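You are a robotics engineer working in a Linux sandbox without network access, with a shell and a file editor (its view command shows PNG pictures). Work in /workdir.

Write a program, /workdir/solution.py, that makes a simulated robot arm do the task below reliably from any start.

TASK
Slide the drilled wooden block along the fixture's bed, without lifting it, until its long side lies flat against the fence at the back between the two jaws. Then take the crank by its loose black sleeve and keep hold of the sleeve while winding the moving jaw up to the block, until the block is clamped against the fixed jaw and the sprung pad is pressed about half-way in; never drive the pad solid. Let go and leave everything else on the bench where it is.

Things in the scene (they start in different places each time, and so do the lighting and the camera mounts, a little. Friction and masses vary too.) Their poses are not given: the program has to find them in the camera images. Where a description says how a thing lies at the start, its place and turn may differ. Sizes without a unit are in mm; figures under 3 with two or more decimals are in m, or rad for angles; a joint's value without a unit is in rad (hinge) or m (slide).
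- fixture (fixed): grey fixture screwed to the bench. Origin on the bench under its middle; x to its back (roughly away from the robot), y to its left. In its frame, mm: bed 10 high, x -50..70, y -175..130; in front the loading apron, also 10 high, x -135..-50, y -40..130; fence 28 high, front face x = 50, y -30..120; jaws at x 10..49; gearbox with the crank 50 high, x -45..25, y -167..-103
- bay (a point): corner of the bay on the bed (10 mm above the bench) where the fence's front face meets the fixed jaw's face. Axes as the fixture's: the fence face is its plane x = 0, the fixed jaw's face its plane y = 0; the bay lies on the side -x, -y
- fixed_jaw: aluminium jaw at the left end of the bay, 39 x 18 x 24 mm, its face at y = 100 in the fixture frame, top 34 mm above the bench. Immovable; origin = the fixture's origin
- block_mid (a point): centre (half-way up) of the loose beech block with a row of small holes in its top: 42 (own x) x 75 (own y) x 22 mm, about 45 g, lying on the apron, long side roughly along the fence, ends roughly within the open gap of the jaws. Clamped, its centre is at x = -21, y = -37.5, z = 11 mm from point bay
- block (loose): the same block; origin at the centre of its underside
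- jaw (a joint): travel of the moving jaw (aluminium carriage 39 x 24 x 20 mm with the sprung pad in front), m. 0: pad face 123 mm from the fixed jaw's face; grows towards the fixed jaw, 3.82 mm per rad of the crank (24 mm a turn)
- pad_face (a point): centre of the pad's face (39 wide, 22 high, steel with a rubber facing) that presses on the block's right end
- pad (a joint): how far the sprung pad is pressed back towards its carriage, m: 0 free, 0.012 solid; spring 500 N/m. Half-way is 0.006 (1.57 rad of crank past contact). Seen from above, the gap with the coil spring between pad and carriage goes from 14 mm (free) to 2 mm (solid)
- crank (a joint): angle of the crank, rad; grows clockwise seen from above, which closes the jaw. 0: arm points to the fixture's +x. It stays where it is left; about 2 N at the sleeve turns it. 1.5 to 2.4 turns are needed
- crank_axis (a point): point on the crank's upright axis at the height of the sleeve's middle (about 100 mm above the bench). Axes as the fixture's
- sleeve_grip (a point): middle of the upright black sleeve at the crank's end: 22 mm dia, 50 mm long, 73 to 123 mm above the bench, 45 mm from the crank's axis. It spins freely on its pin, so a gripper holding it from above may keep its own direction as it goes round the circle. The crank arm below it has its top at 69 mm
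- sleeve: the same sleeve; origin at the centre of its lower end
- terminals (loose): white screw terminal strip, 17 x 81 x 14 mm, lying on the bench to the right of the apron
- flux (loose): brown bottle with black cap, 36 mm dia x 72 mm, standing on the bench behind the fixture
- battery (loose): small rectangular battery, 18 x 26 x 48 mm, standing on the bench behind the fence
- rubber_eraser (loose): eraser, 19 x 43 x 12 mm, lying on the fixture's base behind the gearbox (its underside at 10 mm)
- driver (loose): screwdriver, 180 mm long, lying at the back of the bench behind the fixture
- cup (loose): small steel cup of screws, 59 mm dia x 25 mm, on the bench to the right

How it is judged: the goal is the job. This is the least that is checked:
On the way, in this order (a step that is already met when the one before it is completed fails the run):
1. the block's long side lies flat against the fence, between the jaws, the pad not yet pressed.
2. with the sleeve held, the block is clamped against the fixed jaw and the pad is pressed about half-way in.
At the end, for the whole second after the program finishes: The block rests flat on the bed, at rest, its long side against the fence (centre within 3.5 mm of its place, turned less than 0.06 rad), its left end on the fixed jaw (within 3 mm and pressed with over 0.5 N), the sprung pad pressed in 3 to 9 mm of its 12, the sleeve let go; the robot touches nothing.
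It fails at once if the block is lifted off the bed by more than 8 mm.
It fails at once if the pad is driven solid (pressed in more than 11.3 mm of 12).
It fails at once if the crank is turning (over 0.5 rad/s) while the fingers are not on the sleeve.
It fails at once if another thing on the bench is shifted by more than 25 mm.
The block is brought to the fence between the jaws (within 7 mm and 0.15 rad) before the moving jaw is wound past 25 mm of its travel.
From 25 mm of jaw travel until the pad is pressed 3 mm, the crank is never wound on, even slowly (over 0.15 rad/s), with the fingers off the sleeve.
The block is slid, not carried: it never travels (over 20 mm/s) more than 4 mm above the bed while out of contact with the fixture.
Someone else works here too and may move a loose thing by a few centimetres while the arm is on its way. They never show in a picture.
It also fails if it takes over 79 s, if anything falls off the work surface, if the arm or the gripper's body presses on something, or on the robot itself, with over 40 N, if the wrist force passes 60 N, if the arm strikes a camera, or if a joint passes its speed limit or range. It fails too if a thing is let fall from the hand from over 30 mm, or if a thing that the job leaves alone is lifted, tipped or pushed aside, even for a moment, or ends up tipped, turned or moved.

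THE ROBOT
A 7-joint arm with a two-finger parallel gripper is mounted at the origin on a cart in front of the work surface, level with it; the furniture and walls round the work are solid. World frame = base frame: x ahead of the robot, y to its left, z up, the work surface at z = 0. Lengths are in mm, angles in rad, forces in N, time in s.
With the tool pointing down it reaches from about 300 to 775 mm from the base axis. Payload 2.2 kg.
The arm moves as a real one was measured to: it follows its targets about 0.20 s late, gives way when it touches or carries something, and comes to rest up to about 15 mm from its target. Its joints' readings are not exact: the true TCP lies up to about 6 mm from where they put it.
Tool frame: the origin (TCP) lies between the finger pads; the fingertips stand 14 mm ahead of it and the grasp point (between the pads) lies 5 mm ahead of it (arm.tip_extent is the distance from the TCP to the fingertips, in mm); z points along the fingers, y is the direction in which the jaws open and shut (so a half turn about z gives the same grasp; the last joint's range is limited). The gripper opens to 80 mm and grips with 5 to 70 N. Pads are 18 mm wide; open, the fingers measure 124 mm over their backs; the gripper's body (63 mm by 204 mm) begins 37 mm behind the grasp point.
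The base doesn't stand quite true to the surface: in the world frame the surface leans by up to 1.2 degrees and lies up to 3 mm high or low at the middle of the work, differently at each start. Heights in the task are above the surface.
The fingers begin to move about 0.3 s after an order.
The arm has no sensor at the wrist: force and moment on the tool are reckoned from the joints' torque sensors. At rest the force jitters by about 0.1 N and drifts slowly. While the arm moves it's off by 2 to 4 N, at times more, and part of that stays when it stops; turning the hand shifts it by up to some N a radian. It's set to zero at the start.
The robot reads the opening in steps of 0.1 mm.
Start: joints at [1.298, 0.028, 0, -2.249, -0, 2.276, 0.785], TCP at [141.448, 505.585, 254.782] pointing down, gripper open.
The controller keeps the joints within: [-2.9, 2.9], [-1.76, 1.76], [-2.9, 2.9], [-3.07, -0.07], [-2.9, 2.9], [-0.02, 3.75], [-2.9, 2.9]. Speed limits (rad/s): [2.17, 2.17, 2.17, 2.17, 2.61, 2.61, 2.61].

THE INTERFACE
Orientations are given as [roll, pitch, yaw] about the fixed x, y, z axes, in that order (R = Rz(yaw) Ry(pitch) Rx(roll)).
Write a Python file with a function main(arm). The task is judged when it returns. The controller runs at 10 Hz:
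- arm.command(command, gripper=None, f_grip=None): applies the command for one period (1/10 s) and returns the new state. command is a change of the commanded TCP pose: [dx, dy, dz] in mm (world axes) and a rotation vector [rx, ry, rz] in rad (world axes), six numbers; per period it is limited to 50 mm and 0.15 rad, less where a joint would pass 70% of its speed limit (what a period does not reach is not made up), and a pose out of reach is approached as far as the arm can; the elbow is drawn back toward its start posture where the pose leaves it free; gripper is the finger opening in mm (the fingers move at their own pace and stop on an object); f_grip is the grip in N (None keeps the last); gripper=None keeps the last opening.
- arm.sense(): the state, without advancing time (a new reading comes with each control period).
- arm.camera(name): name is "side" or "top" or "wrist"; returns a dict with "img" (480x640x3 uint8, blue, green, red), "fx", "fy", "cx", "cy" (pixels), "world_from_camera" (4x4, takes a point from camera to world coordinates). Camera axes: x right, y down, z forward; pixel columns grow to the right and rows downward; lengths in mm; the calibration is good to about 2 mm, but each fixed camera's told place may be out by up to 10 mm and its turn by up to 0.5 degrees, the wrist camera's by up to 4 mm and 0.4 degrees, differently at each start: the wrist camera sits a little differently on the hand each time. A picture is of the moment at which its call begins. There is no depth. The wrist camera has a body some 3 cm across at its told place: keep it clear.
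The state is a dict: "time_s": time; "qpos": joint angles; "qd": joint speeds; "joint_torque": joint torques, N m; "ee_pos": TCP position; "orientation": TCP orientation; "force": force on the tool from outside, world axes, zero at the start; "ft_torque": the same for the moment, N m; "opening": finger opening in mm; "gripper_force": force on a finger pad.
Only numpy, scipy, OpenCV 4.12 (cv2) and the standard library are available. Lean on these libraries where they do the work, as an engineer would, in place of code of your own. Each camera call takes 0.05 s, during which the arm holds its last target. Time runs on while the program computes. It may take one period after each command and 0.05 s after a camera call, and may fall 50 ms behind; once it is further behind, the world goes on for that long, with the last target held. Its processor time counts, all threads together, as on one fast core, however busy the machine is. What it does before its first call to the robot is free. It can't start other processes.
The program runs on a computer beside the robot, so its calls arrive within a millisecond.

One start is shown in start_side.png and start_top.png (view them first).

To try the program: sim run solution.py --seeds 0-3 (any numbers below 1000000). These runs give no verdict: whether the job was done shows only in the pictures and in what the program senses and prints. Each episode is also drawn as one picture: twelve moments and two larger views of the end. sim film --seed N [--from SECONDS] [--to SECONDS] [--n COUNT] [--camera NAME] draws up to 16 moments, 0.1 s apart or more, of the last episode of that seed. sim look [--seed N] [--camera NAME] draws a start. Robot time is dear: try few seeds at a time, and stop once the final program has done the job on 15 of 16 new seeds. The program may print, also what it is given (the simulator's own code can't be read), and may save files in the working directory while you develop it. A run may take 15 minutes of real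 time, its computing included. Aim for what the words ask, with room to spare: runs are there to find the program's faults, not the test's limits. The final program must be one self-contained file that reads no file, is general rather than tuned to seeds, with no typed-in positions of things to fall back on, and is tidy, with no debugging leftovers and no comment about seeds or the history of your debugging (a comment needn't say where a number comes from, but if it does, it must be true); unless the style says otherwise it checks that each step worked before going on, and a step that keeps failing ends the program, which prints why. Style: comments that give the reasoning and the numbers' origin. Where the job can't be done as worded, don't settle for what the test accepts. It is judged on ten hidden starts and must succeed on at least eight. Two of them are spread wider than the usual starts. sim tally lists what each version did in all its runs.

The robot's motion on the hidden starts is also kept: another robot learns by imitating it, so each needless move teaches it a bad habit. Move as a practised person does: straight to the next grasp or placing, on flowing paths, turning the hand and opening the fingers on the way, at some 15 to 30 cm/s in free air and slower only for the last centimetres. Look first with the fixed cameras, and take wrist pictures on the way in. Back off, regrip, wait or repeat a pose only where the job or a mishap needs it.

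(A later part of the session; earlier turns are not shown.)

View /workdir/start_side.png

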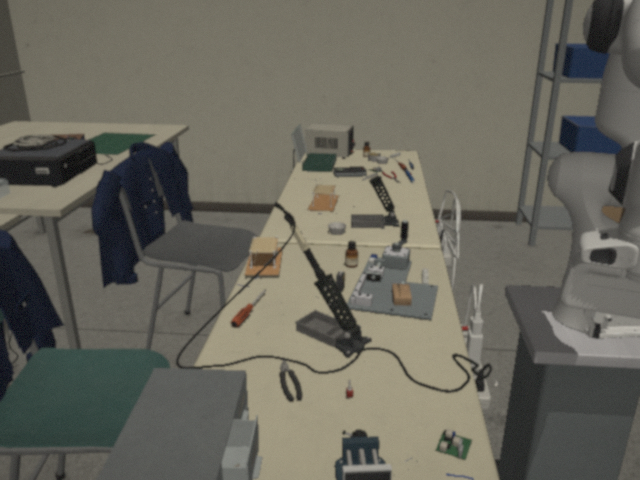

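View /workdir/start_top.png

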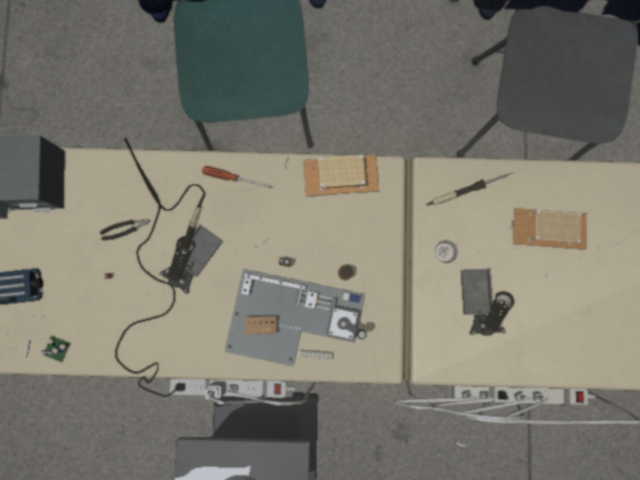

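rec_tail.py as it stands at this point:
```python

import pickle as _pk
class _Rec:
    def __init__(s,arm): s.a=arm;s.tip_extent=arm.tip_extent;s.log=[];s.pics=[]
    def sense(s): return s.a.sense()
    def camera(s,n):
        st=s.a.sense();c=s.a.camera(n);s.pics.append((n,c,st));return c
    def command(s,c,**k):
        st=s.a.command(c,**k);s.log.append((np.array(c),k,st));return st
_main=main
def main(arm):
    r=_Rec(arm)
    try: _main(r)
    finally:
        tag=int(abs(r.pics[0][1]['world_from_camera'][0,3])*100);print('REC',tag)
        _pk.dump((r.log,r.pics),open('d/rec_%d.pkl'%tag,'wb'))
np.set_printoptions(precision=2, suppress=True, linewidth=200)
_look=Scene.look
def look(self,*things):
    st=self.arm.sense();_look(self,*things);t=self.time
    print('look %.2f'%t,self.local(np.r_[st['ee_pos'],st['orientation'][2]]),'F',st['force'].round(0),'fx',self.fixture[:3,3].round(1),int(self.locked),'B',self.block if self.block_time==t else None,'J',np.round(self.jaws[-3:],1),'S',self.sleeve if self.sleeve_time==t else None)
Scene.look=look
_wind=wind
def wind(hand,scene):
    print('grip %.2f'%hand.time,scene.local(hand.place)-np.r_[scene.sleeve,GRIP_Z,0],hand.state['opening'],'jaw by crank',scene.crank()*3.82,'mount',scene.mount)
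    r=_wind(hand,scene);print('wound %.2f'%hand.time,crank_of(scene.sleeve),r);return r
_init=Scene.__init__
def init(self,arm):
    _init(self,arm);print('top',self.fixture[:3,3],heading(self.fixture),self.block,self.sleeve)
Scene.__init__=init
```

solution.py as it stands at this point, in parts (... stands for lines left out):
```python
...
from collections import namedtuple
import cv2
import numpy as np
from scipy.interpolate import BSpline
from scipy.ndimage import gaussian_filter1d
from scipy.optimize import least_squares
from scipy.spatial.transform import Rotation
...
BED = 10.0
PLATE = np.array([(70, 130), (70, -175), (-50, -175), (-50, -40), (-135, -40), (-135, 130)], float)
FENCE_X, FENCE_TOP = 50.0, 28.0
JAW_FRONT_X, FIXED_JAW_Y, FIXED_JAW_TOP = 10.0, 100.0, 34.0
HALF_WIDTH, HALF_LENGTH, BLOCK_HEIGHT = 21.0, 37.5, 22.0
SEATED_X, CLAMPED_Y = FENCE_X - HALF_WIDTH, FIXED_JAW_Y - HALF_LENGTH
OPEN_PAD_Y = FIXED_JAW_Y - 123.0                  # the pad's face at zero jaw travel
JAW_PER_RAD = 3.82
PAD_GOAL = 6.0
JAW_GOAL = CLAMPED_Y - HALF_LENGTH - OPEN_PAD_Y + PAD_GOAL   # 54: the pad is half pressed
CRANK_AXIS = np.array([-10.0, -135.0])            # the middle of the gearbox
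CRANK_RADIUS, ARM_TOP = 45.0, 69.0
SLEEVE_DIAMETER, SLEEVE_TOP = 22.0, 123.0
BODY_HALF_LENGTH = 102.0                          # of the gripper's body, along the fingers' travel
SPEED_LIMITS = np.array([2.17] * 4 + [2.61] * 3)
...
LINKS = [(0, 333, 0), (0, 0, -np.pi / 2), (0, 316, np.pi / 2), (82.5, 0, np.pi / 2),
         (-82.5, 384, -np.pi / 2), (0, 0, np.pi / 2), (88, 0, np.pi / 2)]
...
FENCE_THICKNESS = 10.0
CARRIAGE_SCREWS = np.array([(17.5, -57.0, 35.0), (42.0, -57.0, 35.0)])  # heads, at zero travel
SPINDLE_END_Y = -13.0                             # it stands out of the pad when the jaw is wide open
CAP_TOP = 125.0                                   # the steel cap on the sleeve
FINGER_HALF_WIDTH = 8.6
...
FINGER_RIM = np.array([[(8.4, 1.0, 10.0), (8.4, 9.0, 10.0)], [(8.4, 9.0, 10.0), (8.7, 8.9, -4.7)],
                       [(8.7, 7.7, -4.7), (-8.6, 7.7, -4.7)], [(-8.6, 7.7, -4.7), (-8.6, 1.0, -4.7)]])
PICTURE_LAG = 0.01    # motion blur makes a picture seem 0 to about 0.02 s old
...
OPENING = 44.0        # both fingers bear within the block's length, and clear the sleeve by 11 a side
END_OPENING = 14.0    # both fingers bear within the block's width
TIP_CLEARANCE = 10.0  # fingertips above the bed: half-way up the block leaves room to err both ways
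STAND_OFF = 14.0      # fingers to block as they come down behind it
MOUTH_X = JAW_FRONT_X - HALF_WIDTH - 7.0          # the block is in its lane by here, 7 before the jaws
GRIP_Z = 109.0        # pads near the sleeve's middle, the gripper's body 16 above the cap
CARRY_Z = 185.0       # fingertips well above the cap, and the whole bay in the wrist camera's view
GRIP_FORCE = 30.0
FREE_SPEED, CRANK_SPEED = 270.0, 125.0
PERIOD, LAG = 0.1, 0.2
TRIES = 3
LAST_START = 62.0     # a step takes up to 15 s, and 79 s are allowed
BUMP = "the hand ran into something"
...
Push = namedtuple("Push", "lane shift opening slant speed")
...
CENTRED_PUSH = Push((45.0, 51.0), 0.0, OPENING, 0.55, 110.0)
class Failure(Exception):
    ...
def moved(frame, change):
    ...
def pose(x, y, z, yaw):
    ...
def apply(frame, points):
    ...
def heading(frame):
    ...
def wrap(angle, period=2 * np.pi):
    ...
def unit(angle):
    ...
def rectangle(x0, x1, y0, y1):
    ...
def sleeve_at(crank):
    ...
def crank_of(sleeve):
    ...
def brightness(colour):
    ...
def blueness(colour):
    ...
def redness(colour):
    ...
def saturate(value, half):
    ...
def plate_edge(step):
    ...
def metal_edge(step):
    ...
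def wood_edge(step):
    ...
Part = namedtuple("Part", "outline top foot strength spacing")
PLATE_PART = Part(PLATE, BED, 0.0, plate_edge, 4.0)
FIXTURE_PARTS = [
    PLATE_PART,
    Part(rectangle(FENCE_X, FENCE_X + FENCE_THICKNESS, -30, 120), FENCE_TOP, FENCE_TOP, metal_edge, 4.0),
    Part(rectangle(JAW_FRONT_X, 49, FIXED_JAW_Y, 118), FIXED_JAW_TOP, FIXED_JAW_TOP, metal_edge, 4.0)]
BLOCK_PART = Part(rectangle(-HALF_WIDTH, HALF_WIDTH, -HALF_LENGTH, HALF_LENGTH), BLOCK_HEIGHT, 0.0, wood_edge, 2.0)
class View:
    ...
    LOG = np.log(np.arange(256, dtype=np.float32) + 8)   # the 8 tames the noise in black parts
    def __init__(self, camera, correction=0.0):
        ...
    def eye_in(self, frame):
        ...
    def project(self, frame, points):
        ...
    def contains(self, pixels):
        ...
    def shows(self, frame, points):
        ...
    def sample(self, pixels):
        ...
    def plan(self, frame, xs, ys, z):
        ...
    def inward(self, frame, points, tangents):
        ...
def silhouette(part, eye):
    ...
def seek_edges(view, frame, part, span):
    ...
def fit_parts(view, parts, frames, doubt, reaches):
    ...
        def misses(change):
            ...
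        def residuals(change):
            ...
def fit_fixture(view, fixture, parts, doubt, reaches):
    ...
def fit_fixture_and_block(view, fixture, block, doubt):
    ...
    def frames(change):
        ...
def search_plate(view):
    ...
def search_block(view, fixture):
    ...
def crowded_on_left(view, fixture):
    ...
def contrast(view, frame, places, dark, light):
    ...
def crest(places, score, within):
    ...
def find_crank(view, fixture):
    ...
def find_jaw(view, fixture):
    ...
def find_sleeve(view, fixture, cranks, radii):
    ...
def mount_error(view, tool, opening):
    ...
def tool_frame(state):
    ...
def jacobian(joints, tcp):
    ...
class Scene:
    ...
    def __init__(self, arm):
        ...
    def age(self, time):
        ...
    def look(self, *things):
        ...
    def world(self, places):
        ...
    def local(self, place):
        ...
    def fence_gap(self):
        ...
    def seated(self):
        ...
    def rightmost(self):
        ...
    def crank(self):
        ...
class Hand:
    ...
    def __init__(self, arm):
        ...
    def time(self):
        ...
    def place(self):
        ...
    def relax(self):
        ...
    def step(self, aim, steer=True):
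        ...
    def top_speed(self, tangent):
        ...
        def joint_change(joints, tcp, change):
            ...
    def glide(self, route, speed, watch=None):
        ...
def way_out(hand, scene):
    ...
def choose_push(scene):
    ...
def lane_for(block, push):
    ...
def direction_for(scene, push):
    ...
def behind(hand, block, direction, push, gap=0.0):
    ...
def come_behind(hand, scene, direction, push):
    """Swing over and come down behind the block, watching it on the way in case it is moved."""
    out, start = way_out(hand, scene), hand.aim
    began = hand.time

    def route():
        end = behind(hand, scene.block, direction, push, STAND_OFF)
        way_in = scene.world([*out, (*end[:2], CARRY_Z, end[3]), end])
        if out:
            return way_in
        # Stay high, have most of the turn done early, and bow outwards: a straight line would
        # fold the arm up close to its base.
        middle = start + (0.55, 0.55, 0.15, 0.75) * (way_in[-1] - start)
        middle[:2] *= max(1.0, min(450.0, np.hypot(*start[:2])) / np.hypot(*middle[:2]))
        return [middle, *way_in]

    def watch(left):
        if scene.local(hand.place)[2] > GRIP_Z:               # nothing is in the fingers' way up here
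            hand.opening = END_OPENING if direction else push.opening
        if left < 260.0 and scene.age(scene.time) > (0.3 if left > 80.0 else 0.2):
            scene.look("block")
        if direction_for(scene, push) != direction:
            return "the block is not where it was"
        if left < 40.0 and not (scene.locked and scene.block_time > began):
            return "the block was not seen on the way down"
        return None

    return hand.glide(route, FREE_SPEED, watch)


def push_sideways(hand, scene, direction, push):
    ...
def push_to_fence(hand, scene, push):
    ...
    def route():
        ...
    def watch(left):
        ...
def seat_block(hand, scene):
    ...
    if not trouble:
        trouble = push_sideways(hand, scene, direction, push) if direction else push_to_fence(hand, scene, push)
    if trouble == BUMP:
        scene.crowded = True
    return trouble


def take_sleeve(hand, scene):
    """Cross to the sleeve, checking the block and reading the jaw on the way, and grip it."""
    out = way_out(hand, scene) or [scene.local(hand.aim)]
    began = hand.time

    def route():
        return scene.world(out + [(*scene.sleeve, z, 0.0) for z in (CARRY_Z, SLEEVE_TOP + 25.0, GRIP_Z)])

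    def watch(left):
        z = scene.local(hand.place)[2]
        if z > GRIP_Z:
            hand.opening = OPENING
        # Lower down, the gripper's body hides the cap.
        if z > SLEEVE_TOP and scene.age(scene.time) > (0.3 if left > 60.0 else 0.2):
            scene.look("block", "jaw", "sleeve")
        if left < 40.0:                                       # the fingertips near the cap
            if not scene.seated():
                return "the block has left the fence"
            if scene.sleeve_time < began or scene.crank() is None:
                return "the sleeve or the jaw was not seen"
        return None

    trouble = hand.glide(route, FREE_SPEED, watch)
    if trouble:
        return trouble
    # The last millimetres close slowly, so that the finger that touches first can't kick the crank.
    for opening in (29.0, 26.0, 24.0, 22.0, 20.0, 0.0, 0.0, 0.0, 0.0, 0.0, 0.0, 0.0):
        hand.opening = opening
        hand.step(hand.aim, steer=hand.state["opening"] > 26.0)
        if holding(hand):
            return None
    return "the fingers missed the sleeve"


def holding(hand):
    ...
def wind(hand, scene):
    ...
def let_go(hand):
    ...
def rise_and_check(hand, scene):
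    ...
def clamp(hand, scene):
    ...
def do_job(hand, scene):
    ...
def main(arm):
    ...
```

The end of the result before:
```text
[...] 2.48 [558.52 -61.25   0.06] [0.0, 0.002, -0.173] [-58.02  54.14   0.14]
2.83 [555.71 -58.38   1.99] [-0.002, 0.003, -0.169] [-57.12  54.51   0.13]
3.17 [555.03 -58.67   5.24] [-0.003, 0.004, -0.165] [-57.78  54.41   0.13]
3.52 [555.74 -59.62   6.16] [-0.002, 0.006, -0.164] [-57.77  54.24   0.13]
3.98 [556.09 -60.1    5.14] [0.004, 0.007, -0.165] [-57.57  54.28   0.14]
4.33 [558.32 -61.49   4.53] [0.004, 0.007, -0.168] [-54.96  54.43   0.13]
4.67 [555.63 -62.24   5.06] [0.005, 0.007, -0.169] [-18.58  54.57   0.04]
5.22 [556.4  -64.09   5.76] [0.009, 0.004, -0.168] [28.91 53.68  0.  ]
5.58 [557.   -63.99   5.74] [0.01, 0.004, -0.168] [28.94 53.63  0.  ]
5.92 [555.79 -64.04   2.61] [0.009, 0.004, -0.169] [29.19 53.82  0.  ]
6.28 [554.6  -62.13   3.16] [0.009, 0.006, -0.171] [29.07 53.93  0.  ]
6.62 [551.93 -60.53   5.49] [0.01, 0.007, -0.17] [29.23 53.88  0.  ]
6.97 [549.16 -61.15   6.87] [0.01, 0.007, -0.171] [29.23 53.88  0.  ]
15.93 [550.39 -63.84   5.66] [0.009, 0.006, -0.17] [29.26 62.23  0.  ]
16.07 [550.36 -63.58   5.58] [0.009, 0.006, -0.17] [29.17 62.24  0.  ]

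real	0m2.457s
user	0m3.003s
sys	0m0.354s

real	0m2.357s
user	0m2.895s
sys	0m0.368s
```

```bash
cd /workdir; python3 - <<'E'
s=open('solution.py').read()
a=s.index("def take_sleeve");h,t=s[:a],s[a:]
t=t.replace('''    began = hand.time

    def route():
        return scene.world(out + [(*scene.sleeve''','''    began, seated = hand.time, [True]

    def route():
        return scene.world(out + [(*scene.sleeve''',1).replace('''            scene.look("block", "jaw", "sleeve")
''','''            scene.look("block", "jaw", "sleeve")
            if scene.block_time == scene.time:
                seated.append(scene.seated())
''',1).replace('''            if not scene.seated():
                return "the block has left''','''            if not any(seated[-2:]):                          # one blurred picture may mislead
                return "the block has left''',1)
open('solution.py','w').write(h+t)
E
sed -i "s/self.block,self.sleeve)$/self.block,self.sleeve,'crowded',self.crowded)/" rec_tail.py
cat > go.sh <<'E'
cat solution.py rec_tail.py ${EXTRA} > rec.py; for s in "$@"; do sim run rec.py --seeds $s > d/o$s.txt & done; wait; for s in "$@"; do cat d/o$s.txt; done
E
bash go.sh 15 24 28 19
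```

```text
seed 15: ran (17.67 s, 0.17 s of it while the program computed)
  peaks (forces smoothed over 0.04 s; joint_speed as a share of its limit): {'wrist_N': 11.55, 'joint_speed': 0.41}
  printed:
    top [ 503.3  -150.54   -0.07] -0.17809753674132953 [-66.03  38.64  -0.09] [  33.81 -145.26] crowded False
    look 2.77 [-158.99  245.85  205.5     0.14] F [ 0. -1.  1.] fx [ 505.9 -159.4    0.2] 1 B None J [] S None
    look 3.12 [-133.96  160.09  198.48    0.02] F [ 0. -1.  1.] fx [ 504.1 -158.7   -4.3] 1 B [-66.02  37.18  -0.09] J [] S None
    look 3.48 [-119.79   77.86  161.14   -0.06] F [-1. -2.  3.] fx [ 503.3 -155.7   -5.3] 1 B [-65.82  38.96  -0.1 ] J [] S None
    look 3.73 [-119.5    51.9   109.5    -0.09] F [-2. -1.  1.] fx [ 503.9 -154.4   -4.2] 1 B [-65.93  39.07  -0.09] J [] S None
    look 3.98 [-116.56   43.72   67.89   -0.1 ] F [-1. -1.  2.] fx [ 504.8 -153.9   -3.5] 1 B [-66.26  38.44  -0.09] J [] S None
    look 4.33 [-113.49   41.61   32.9    -0.1 ] F [-2. -2. -0.] fx [ 505.3 -153.5   -3.1] 1 B [-66.07  38.17  -0.1 ] J [] S None
    look 4.67 [-84.96  44.32  34.66  -0.08] F [-2. -2.  0.] fx [ 506.1 -154.6   -3. ] 1 B [-56.95  40.12  -0.08] J [] S None
    look 5.03 [-47.01  47.86  35.68  -0.02] F [-1. -1.  1.] fx [ 504.4 -155.8   -2.5] 1 B [-18.81  44.95  -0.02] J [] S None
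    look 5.58 [-1.08 48.45 32.04  0.01] F [-4. -0.  4.] fx [ 504.6 -157.7   -1.3] 1 B [28.45 46.58  0.01] J [] S None
    look 5.72 [-0.89 48.67 31.7   0.01] F [-4. -0.  5.] fx [ 504.6 -157.8   -1.3] 1 B [28.65 46.68  0.01] J [] S None
    look 6.67 [-12.09  40.38 150.31   0.02] F [-0.  0.  2.] fx [ 502.5 -157.4   -3.5] 1 B [28.32 46.91  0.01] J [-1.4] S None
    look 7.03 [ -6.05 -28.13 190.75  -0.01] F [-0. -1.  3.] fx [ 499.5 -161.2   -3.2] 1 B None J [-1.4  2.9] S None
    look 7.38 [  20.45 -122.26  185.72   -0.  ] F [-0. -3.  2.] fx [ 497.1 -158.    -4.3] 1 B None J [-1.4  2.9  1.4] S [  30.1  -149.87]
    look 7.62 [  28.31 -148.66  154.9    -0.  ] F [ 0. -1.  3.] fx [ 496.4 -158.    -3.1] 1 B None J [2.9 1.4 2.7] S [  30.37 -149.06]
    grip 8.78 [ 0.69  0.73  0.24 -0.01] 21.45 jaw by crank 1.280181358317835 mount [ 0.8 -3.6 -2. ]
    wound 14.47 1.4691802088421215 None
    look 16.18 [  -9.13 -112.3   189.66    0.01] F [-0. -1.  1.] fx [ 497.9 -156.6   -2.8] 1 B [28.75 62.99 -0.  ] J [53.5] S None
    look 16.32 [  -9.18 -112.39  191.61    0.  ] F [-0. -1.  1.] fx [ 498.  -156.6   -2.6] 1 B [28.85 62.81 -0.  ] J [53.5 53.7] S None
    gap to the fence 0.2 mm, to the fixed jaw -0.3 mm, pad in 5.3 mm
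    done: the block is clamped
    REC 46137
seed 15 drawn, picture: /workdir/pics/film_19_15.png
1 run
seed 24: ran (17.64 s, 0.09 s of it while the program computed)
  peaks (forces smoothed over 0.04 s; joint_speed as a share of its limit): {'wrist_N': 12.65, 'joint_speed': 0.42}
  printed:
    top [ 486.2  -164.68   -0.1 ] 0.031929665367506334 [-66.71  47.18  -0.24] [  -1.02 -179.1 ] crowded False
    look 2.79 [-104.88  256.81  201.72   -0.07] F [-0.  3. -1.] fx [ 499.6 -177.7    0.1] 1 B None J [] S None
    look 3.14 [-105.21  163.34  191.05   -0.16] F [ 0.  2. -0.] fx [ 496.4 -175.1   -2.7] 1 B [-66.53  47.47  -0.25] J [] S None
    look 3.49 [-109.04   89.38  142.21   -0.23] F [ 1.  2. -0.] fx [ 495.2 -174.7    0.1] 1 B [-66.64  47.35  -0.25] J [] S None
    look 3.74 [-113.83   71.27   95.39   -0.25] F [-1.  2. -0.] fx [ 495.1 -174.4   -0. ] 1 B [-66.45  47.26  -0.25] J [] S None
    look 3.99 [-112.26   61.75   63.41   -0.25] F [1. 1. 0.] fx [ 495.2 -174.6    0.2] 1 B [-66.39  47.23  -0.25] J [] S None
    look 4.34 [-111.35   58.78   34.99   -0.25] F [-2.  0. -0.] fx [ 495.3 -174.6   -0.5] 1 B [-66.4   46.92  -0.25] J [] S None
    look 4.69 [-85.18  55.58  35.55  -0.19] F [-2.  1. -0.] fx [ 495.1 -175.7   -0.8] 1 B [-57.94  47.25  -0.19] J [] S None
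    look 5.04 [-58.65  52.57  34.86  -0.07] F [-1.  2.  2.] fx [ 494.8 -177.    -0.5] 1 B [-30.44  47.49  -0.06] J [] S None
    look 5.69 [-1.3  52.73 32.87  0.02] F [-0.  1. -1.] fx [ 494.8 -179.5    0.6] 1 B [28.   50.08  0.02] J [] S None
    look 5.84 [-0.99 52.39 31.66  0.01] F [-3.  2.  1.] fx [ 495.2 -179.5    0.5] 1 B [28.53 49.78  0.01] J [] S None
    look 6.79 [-14.81  40.14 150.47   0.02] F [-0.  2. -0.] fx [ 493.9 -178.7   -2.7] 1 B [28.72 50.03  0.01] J [4.2] S None
    look 7.14 [-21.92 -34.33 189.98  -0.01] F [-1.  2. -0.] fx [ 491.2 -176.1   -0.3] 1 B [28.71 50.04  0.01] J [4.2 4.2] S None
    look 7.49 [ -10.62 -128.18  185.08   -0.  ] F [-1.  1. -1.] fx [ 488.2 -177.3    1.1] 1 B None J [4.2 4.2 4.8] S [   4.07 -179.12]
    look 7.74 [  -4.76 -170.71  167.44   -0.01] F [-1. -1. -0.] fx [ 487.4 -179.1    2.4] 1 B None J [4.2 4.8 4.9] S [   3.49 -178.64]
    look 7.99 [  -1.66 -172.92  130.56   -0.  ] F [ 0.  1. -1.] fx [ 487.6 -180.3    2.8] 1 B None J [4.2 4.8 4.9] S [   3.83 -178.1 ]
    grip 9.04 [ 0.51  0.34  0.64 -0.01] 21.45 jaw by crank 4.8147357573189895 mount [ 2.8 -3.   1.8]
    wound 14.44 1.4804106911579917 None
    look 16.14 [  -8.13 -110.8   193.03    0.01] F [-0.  1.  0.] fx [ 489.1 -180.2    0.5] 1 B [29.08 62.74 -0.  ] J [54.] S None
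    look 16.29 [  -8.66 -110.7   195.54    0.01] F [-0.  0. -0.] fx [ 488.9 -179.9    0.4] 1 B [29.07 62.68 -0.  ] J [54.  53.8] S None
    gap to the fence 0.0 mm, to the fixed jaw -0.2 mm, pad in 5.7 mm
    done: the block is clamped
    REC 46344
seed 24 drawn, picture: /workdir/pics/film_17_24.png
1 run
seed 28: ran (15.33 s, 0.18 s of it while the program computed)
  peaks (forces smoothed over 0.04 s; joint_speed as a share of its limit): {'wrist_N': 17.2, 'joint_speed': 0.38}
  printed:
    top [574.43  44.35  -0.01] -0.1790178076442982 [-84.    40.72   0.27] [  31.27 -152.94] crowded True
    look 2.28 [-231.34  146.07  212.13    0.51] F [-1.  0.  1.] fx [574.4  44.4  -0. ] 0 B None J [] S None
    look 2.63 [-184.14   92.76  195.3     0.36] F [1. 0. 2.] fx [578.8  34.4   4. ] 1 B [-83.13  42.26   0.27] J [] S None
    look 2.98 [-145.65   34.24  140.33    0.28] F [-1. -1.  0.] fx [578.8  34.1   5.5] 1 B [-84.07  42.37   0.27] J [] S None
    look 3.23 [-132.65   18.08   93.06    0.27] F [0. 1. 1.] fx [578.5  33.    4.8] 1 B [-83.98  42.54   0.27] J [] S None
    look 3.48 [-127.39   15.55   55.78    0.27] F [-1.  1.  1.] fx [578.7  32.9   4.5] 1 B [-83.8   42.55   0.27] J [] S None
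    look 3.83 [-123.25   14.22   34.18    0.27] F [-1. -1.  0.] fx [578.1  32.4   3.5] 1 B [-83.56  42.81   0.27] J [] S None
    look 4.18 [-102.44   17.05   37.59    0.25] F [-1.  0.  2.] fx [577.7  31.5   3.2] 1 B [-79.24  42.93   0.26] J [] S None
    look 4.53 [-84.67  16.33  34.21   0.17] F [-2.  1.  2.] fx [577.8  30.9   3.4] 1 B [-59.51  42.34   0.22] J [] S None
    look 4.88 [-70.6   12.95  33.21   0.1 ] F [-8.  0.  3.] fx [578.4  30.6   3.6] 1 B [-42.01  40.7    0.21] J [] S None
    look 5.23 [-52.17  -3.18  31.57   0.02] F [-6. -5.  2.] fx [577.9  35.3   4.1] 1 B [-23.84  31.5    0.39] J [] S None
    5.2 s: the block slipped along the fingers
    look 5.88 [-71.46   5.2   65.07   0.03] F [-0.  1. -0.] fx [577.9  30.5   1.4] 1 B [-14.06  34.55   0.5 ] J [] S None
    look 6.23 [-68.52   3.02 159.88   0.07] F [-1.  0.  1.] fx [578.1  29.6   1.6] 1 B [-14.32  34.01   0.5 ] J [] S None
    look 6.58 [-65.03  -1.71 175.71   0.35] F [-1.  0.  3.] fx [577.4  29.6   5.1] 1 B [-14.28  34.24   0.5 ] J [] S None
    look 6.83 [-56.4   -5.3  123.33   0.47] F [ 0. -0.  2.] fx [577.5  29.5   6.3] 1 B [-14.3   34.27   0.5 ] J [] S None
    look 7.08 [-53.47  -2.14  71.41   0.5 ] F [ 2. -0.  1.] fx [578.   29.6   5.9] 1 B [-14.33  34.25   0.5 ] J [] S None
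    look 7.43 [-50.43  -2.6   39.06   0.5 ] F [-1. -0.  1.] fx [577.8  29.7   4.5] 1 B [-13.96  34.32   0.5 ] J [] S None
    look 7.78 [-38.21   2.15  37.31   0.47] F [-1.  0.  1.] fx [578.   29.5   4.1] 1 B [-14.62  34.09   0.49] J [] S None
    look 8.13 [-30.77   6.7   33.92   0.36] F [-2.  1.  1.] fx [578.3  29.8   4.2] 1 B [-9.6  35.47  0.44] J [] S None
    look 8.48 [-32.51   2.19  30.4    0.26] F [-7. -4.  1.] fx [578.4  29.7   4.3] 1 B [-9.03 36.65  0.43] J [] S None
    9.1 s: the hand ran into something
    look 9.73 [-43.25  -8.67  49.83   0.13] F [-2.  0. -1.] fx [578.   29.3   2.3] 1 B [-6.82 36.91  0.47] J [] S None
    look 10.08 [-43.78  -3.86 145.48   0.16] F [-0.  0.  2.] fx [577.7  29.1   0.9] 1 B [-6.39 36.22  0.47] J [] S None
    look 10.43 [-46.37   0.05 170.96   0.36] F [-1.  0.  2.] fx [577.7  28.6   5.6] 1 B [-6.47 36.3   0.47] J [] S None
    look 10.68 [-48.09  -0.06 105.81   0.44] F [-1. -1.  1.] fx [578.1  29.3   6.6] 1 B [-6.56 36.38  0.47] J [] S None
    look 10.93 [-46.45  -0.64  61.29   0.46] F [-1.  0.  1.] fx [578.   29.3   5.3] 1 B [-6.8  36.6   0.47] J [] S None
    look 11.28 [-41.2    1.84  38.87   0.46] F [-1.  0.  0.] fx [578.1  29.3   4.5] 1 B [-6.81 36.51  0.47] J [] S None
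    look 11.63 [-28.82   5.05  35.46   0.41] F [-1.  0.  1.] fx [577.9  29.7   4.2] 1 B [-6.82 35.83  0.46] J [] S None
    look 11.98 [-26.95   2.02  31.36   0.31] F [-7. -5.  1.] fx [578.4  30.2   4.5] 1 B [-5.42 36.26  0.45] J [] S None
    12.6 s: the hand ran into something
    gave up: the hand ran into something
    REC 43831
seed 28 drawn, picture: /workdir/pics/film_18_28.png
1 run
seed 19: ran (17.42 s, 0.22 s of it while the program computed)
  peaks (forces smoothed over 0.04 s; joint_speed as a share of its limit): {'wrist_N': 14.95, 'joint_speed': 0.34}
  printed:
    top [540.65  25.78  -0.09] -0.16906512814465105 [-74.64  49.01   0.04] [  24.42 -163.99] crowded True
    look 2.32 [-218.96  183.83  211.02    0.35] F [ 2.  0. -0.] fx [540.6  25.8  -0.1] 0 B None J [] S None
    look 2.67 [-169.85  133.3   203.5     0.17] F [ 1.  0. -0.] fx [536.2  10.4  -3.2] 1 B [-74.25  47.92   0.02] J [] S None
    look 3.02 [-133.66   63.35  158.04    0.06] F [ 2. -0.  0.] fx [535.5  12.   -1.9] 1 B [-75.23  51.29   0.02] J [] S None
    look 3.27 [-126.02   34.94  103.38    0.02] F [ 1.  2. -2.] fx [535.4  14.1  -0.1] 1 B [-75.45  51.16   0.02] J [] S None
    look 3.52 [-125.69   30.57   61.51    0.02] F [ 0. -1.  0.] fx [535.7  15.1   0.6] 1 B [-75.33  50.63   0.02] J [] S None
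    look 3.87 [-120.62   31.22   33.02    0.02] F [ 1.  2. -1.] fx [535.9  15.1   1.4] 1 B [-75.18  50.64   0.02] J [] S None
    look 4.22 [-98.52  30.62  34.67   0.01] F [ 0.  1. -1.] fx [535.7  14.5   1.3] 1 B [-69.92  49.61  -0.  ] J [] S None
    look 4.57 [-81.25  23.29  34.93   0.01] F [ 0.  2. -1.] fx [541.3  12.1   1.4] 1 B [-52.75  42.8    0.  ] J [] S None
    look 4.92 [-50.43  15.15  34.58  -0.  ] F [ 0.  0. -1.] fx [535.9  12.5   1.6] 1 B [-21.92  34.59  -0.01] J [] S None
    look 5.27 [-23.64  11.95  34.    -0.01] F [ 1.  2. -0.] fx [534.9  13.    1.9] 1 B [ 5.26 30.87 -0.02] J [] S None
    look 5.72 [-0.52 12.88 32.64  0.  ] F [-2.  0.  1.] fx [534.7  12.3   2.4] 1 B [28.92 32.15 -0.  ] J [] S None
    look 6.67 [-12.45   8.96 151.33   0.01] F [ 2.  2. -0.] fx [534.4  11.7   0.4] 1 B [28.6  32.15  0.  ] J [-0.1] S None
    look 7.02 [ -2.46 -68.19 187.3   -0.01] F [ 2.  1. -2.] fx [531.9   8.3   0.5] 1 B None J [-0.1  4.5] S [  23.5  -163.79]
    look 7.27 [   8.75 -137.88  183.71   -0.01] F [ 1. -0. -0.] fx [530.9  12.3   0.5] 1 B None J [-0.1  4.5  1.4] S [  23.31 -166.42]
    look 7.52 [  18.6  -169.58  163.5    -0.  ] F [-0. -2.  1.] fx [530.1  13.5   0.4] 1 B None J [4.5 1.4 1.3] S [  23.61 -166.05]
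    look 7.77 [  18.52 -167.53  124.37   -0.  ] F [ 1. -1. -2.] fx [530.3  14.4   0.1] 1 B None J [4.5 1.4 1.3] S [  23.38 -166.87]
    grip 8.72 [ 0.87  0.48  0.12 -0.  ] 21.45 jaw by crank 2.9116262880195807 mount [-1.4 -2.2  0.2]
    wound 14.22 1.4726173042937485 None
    look 15.92 [  -6.37 -107.71  188.66    0.01] F [ 1.  1. -2.] fx [531.7  11.5   1.1] 1 B [28.93 62.5   0.  ] J [53.5] S None
    look 16.07 [  -5.72 -107.64  189.1     0.01] F [ 0.  0. -2.] fx [531.7  11.2   1.5] 1 B [28.98 62.56  0.01] J [53.5 53.6] S None
    gap to the fence 0.3 mm, to the fixed jaw -0.1 mm, pad in 5.5 mm
    done: the block is clamped
    REC 45161
seed 19 drawn, picture: /workdir/pics/film_16_19.png
1 run
```

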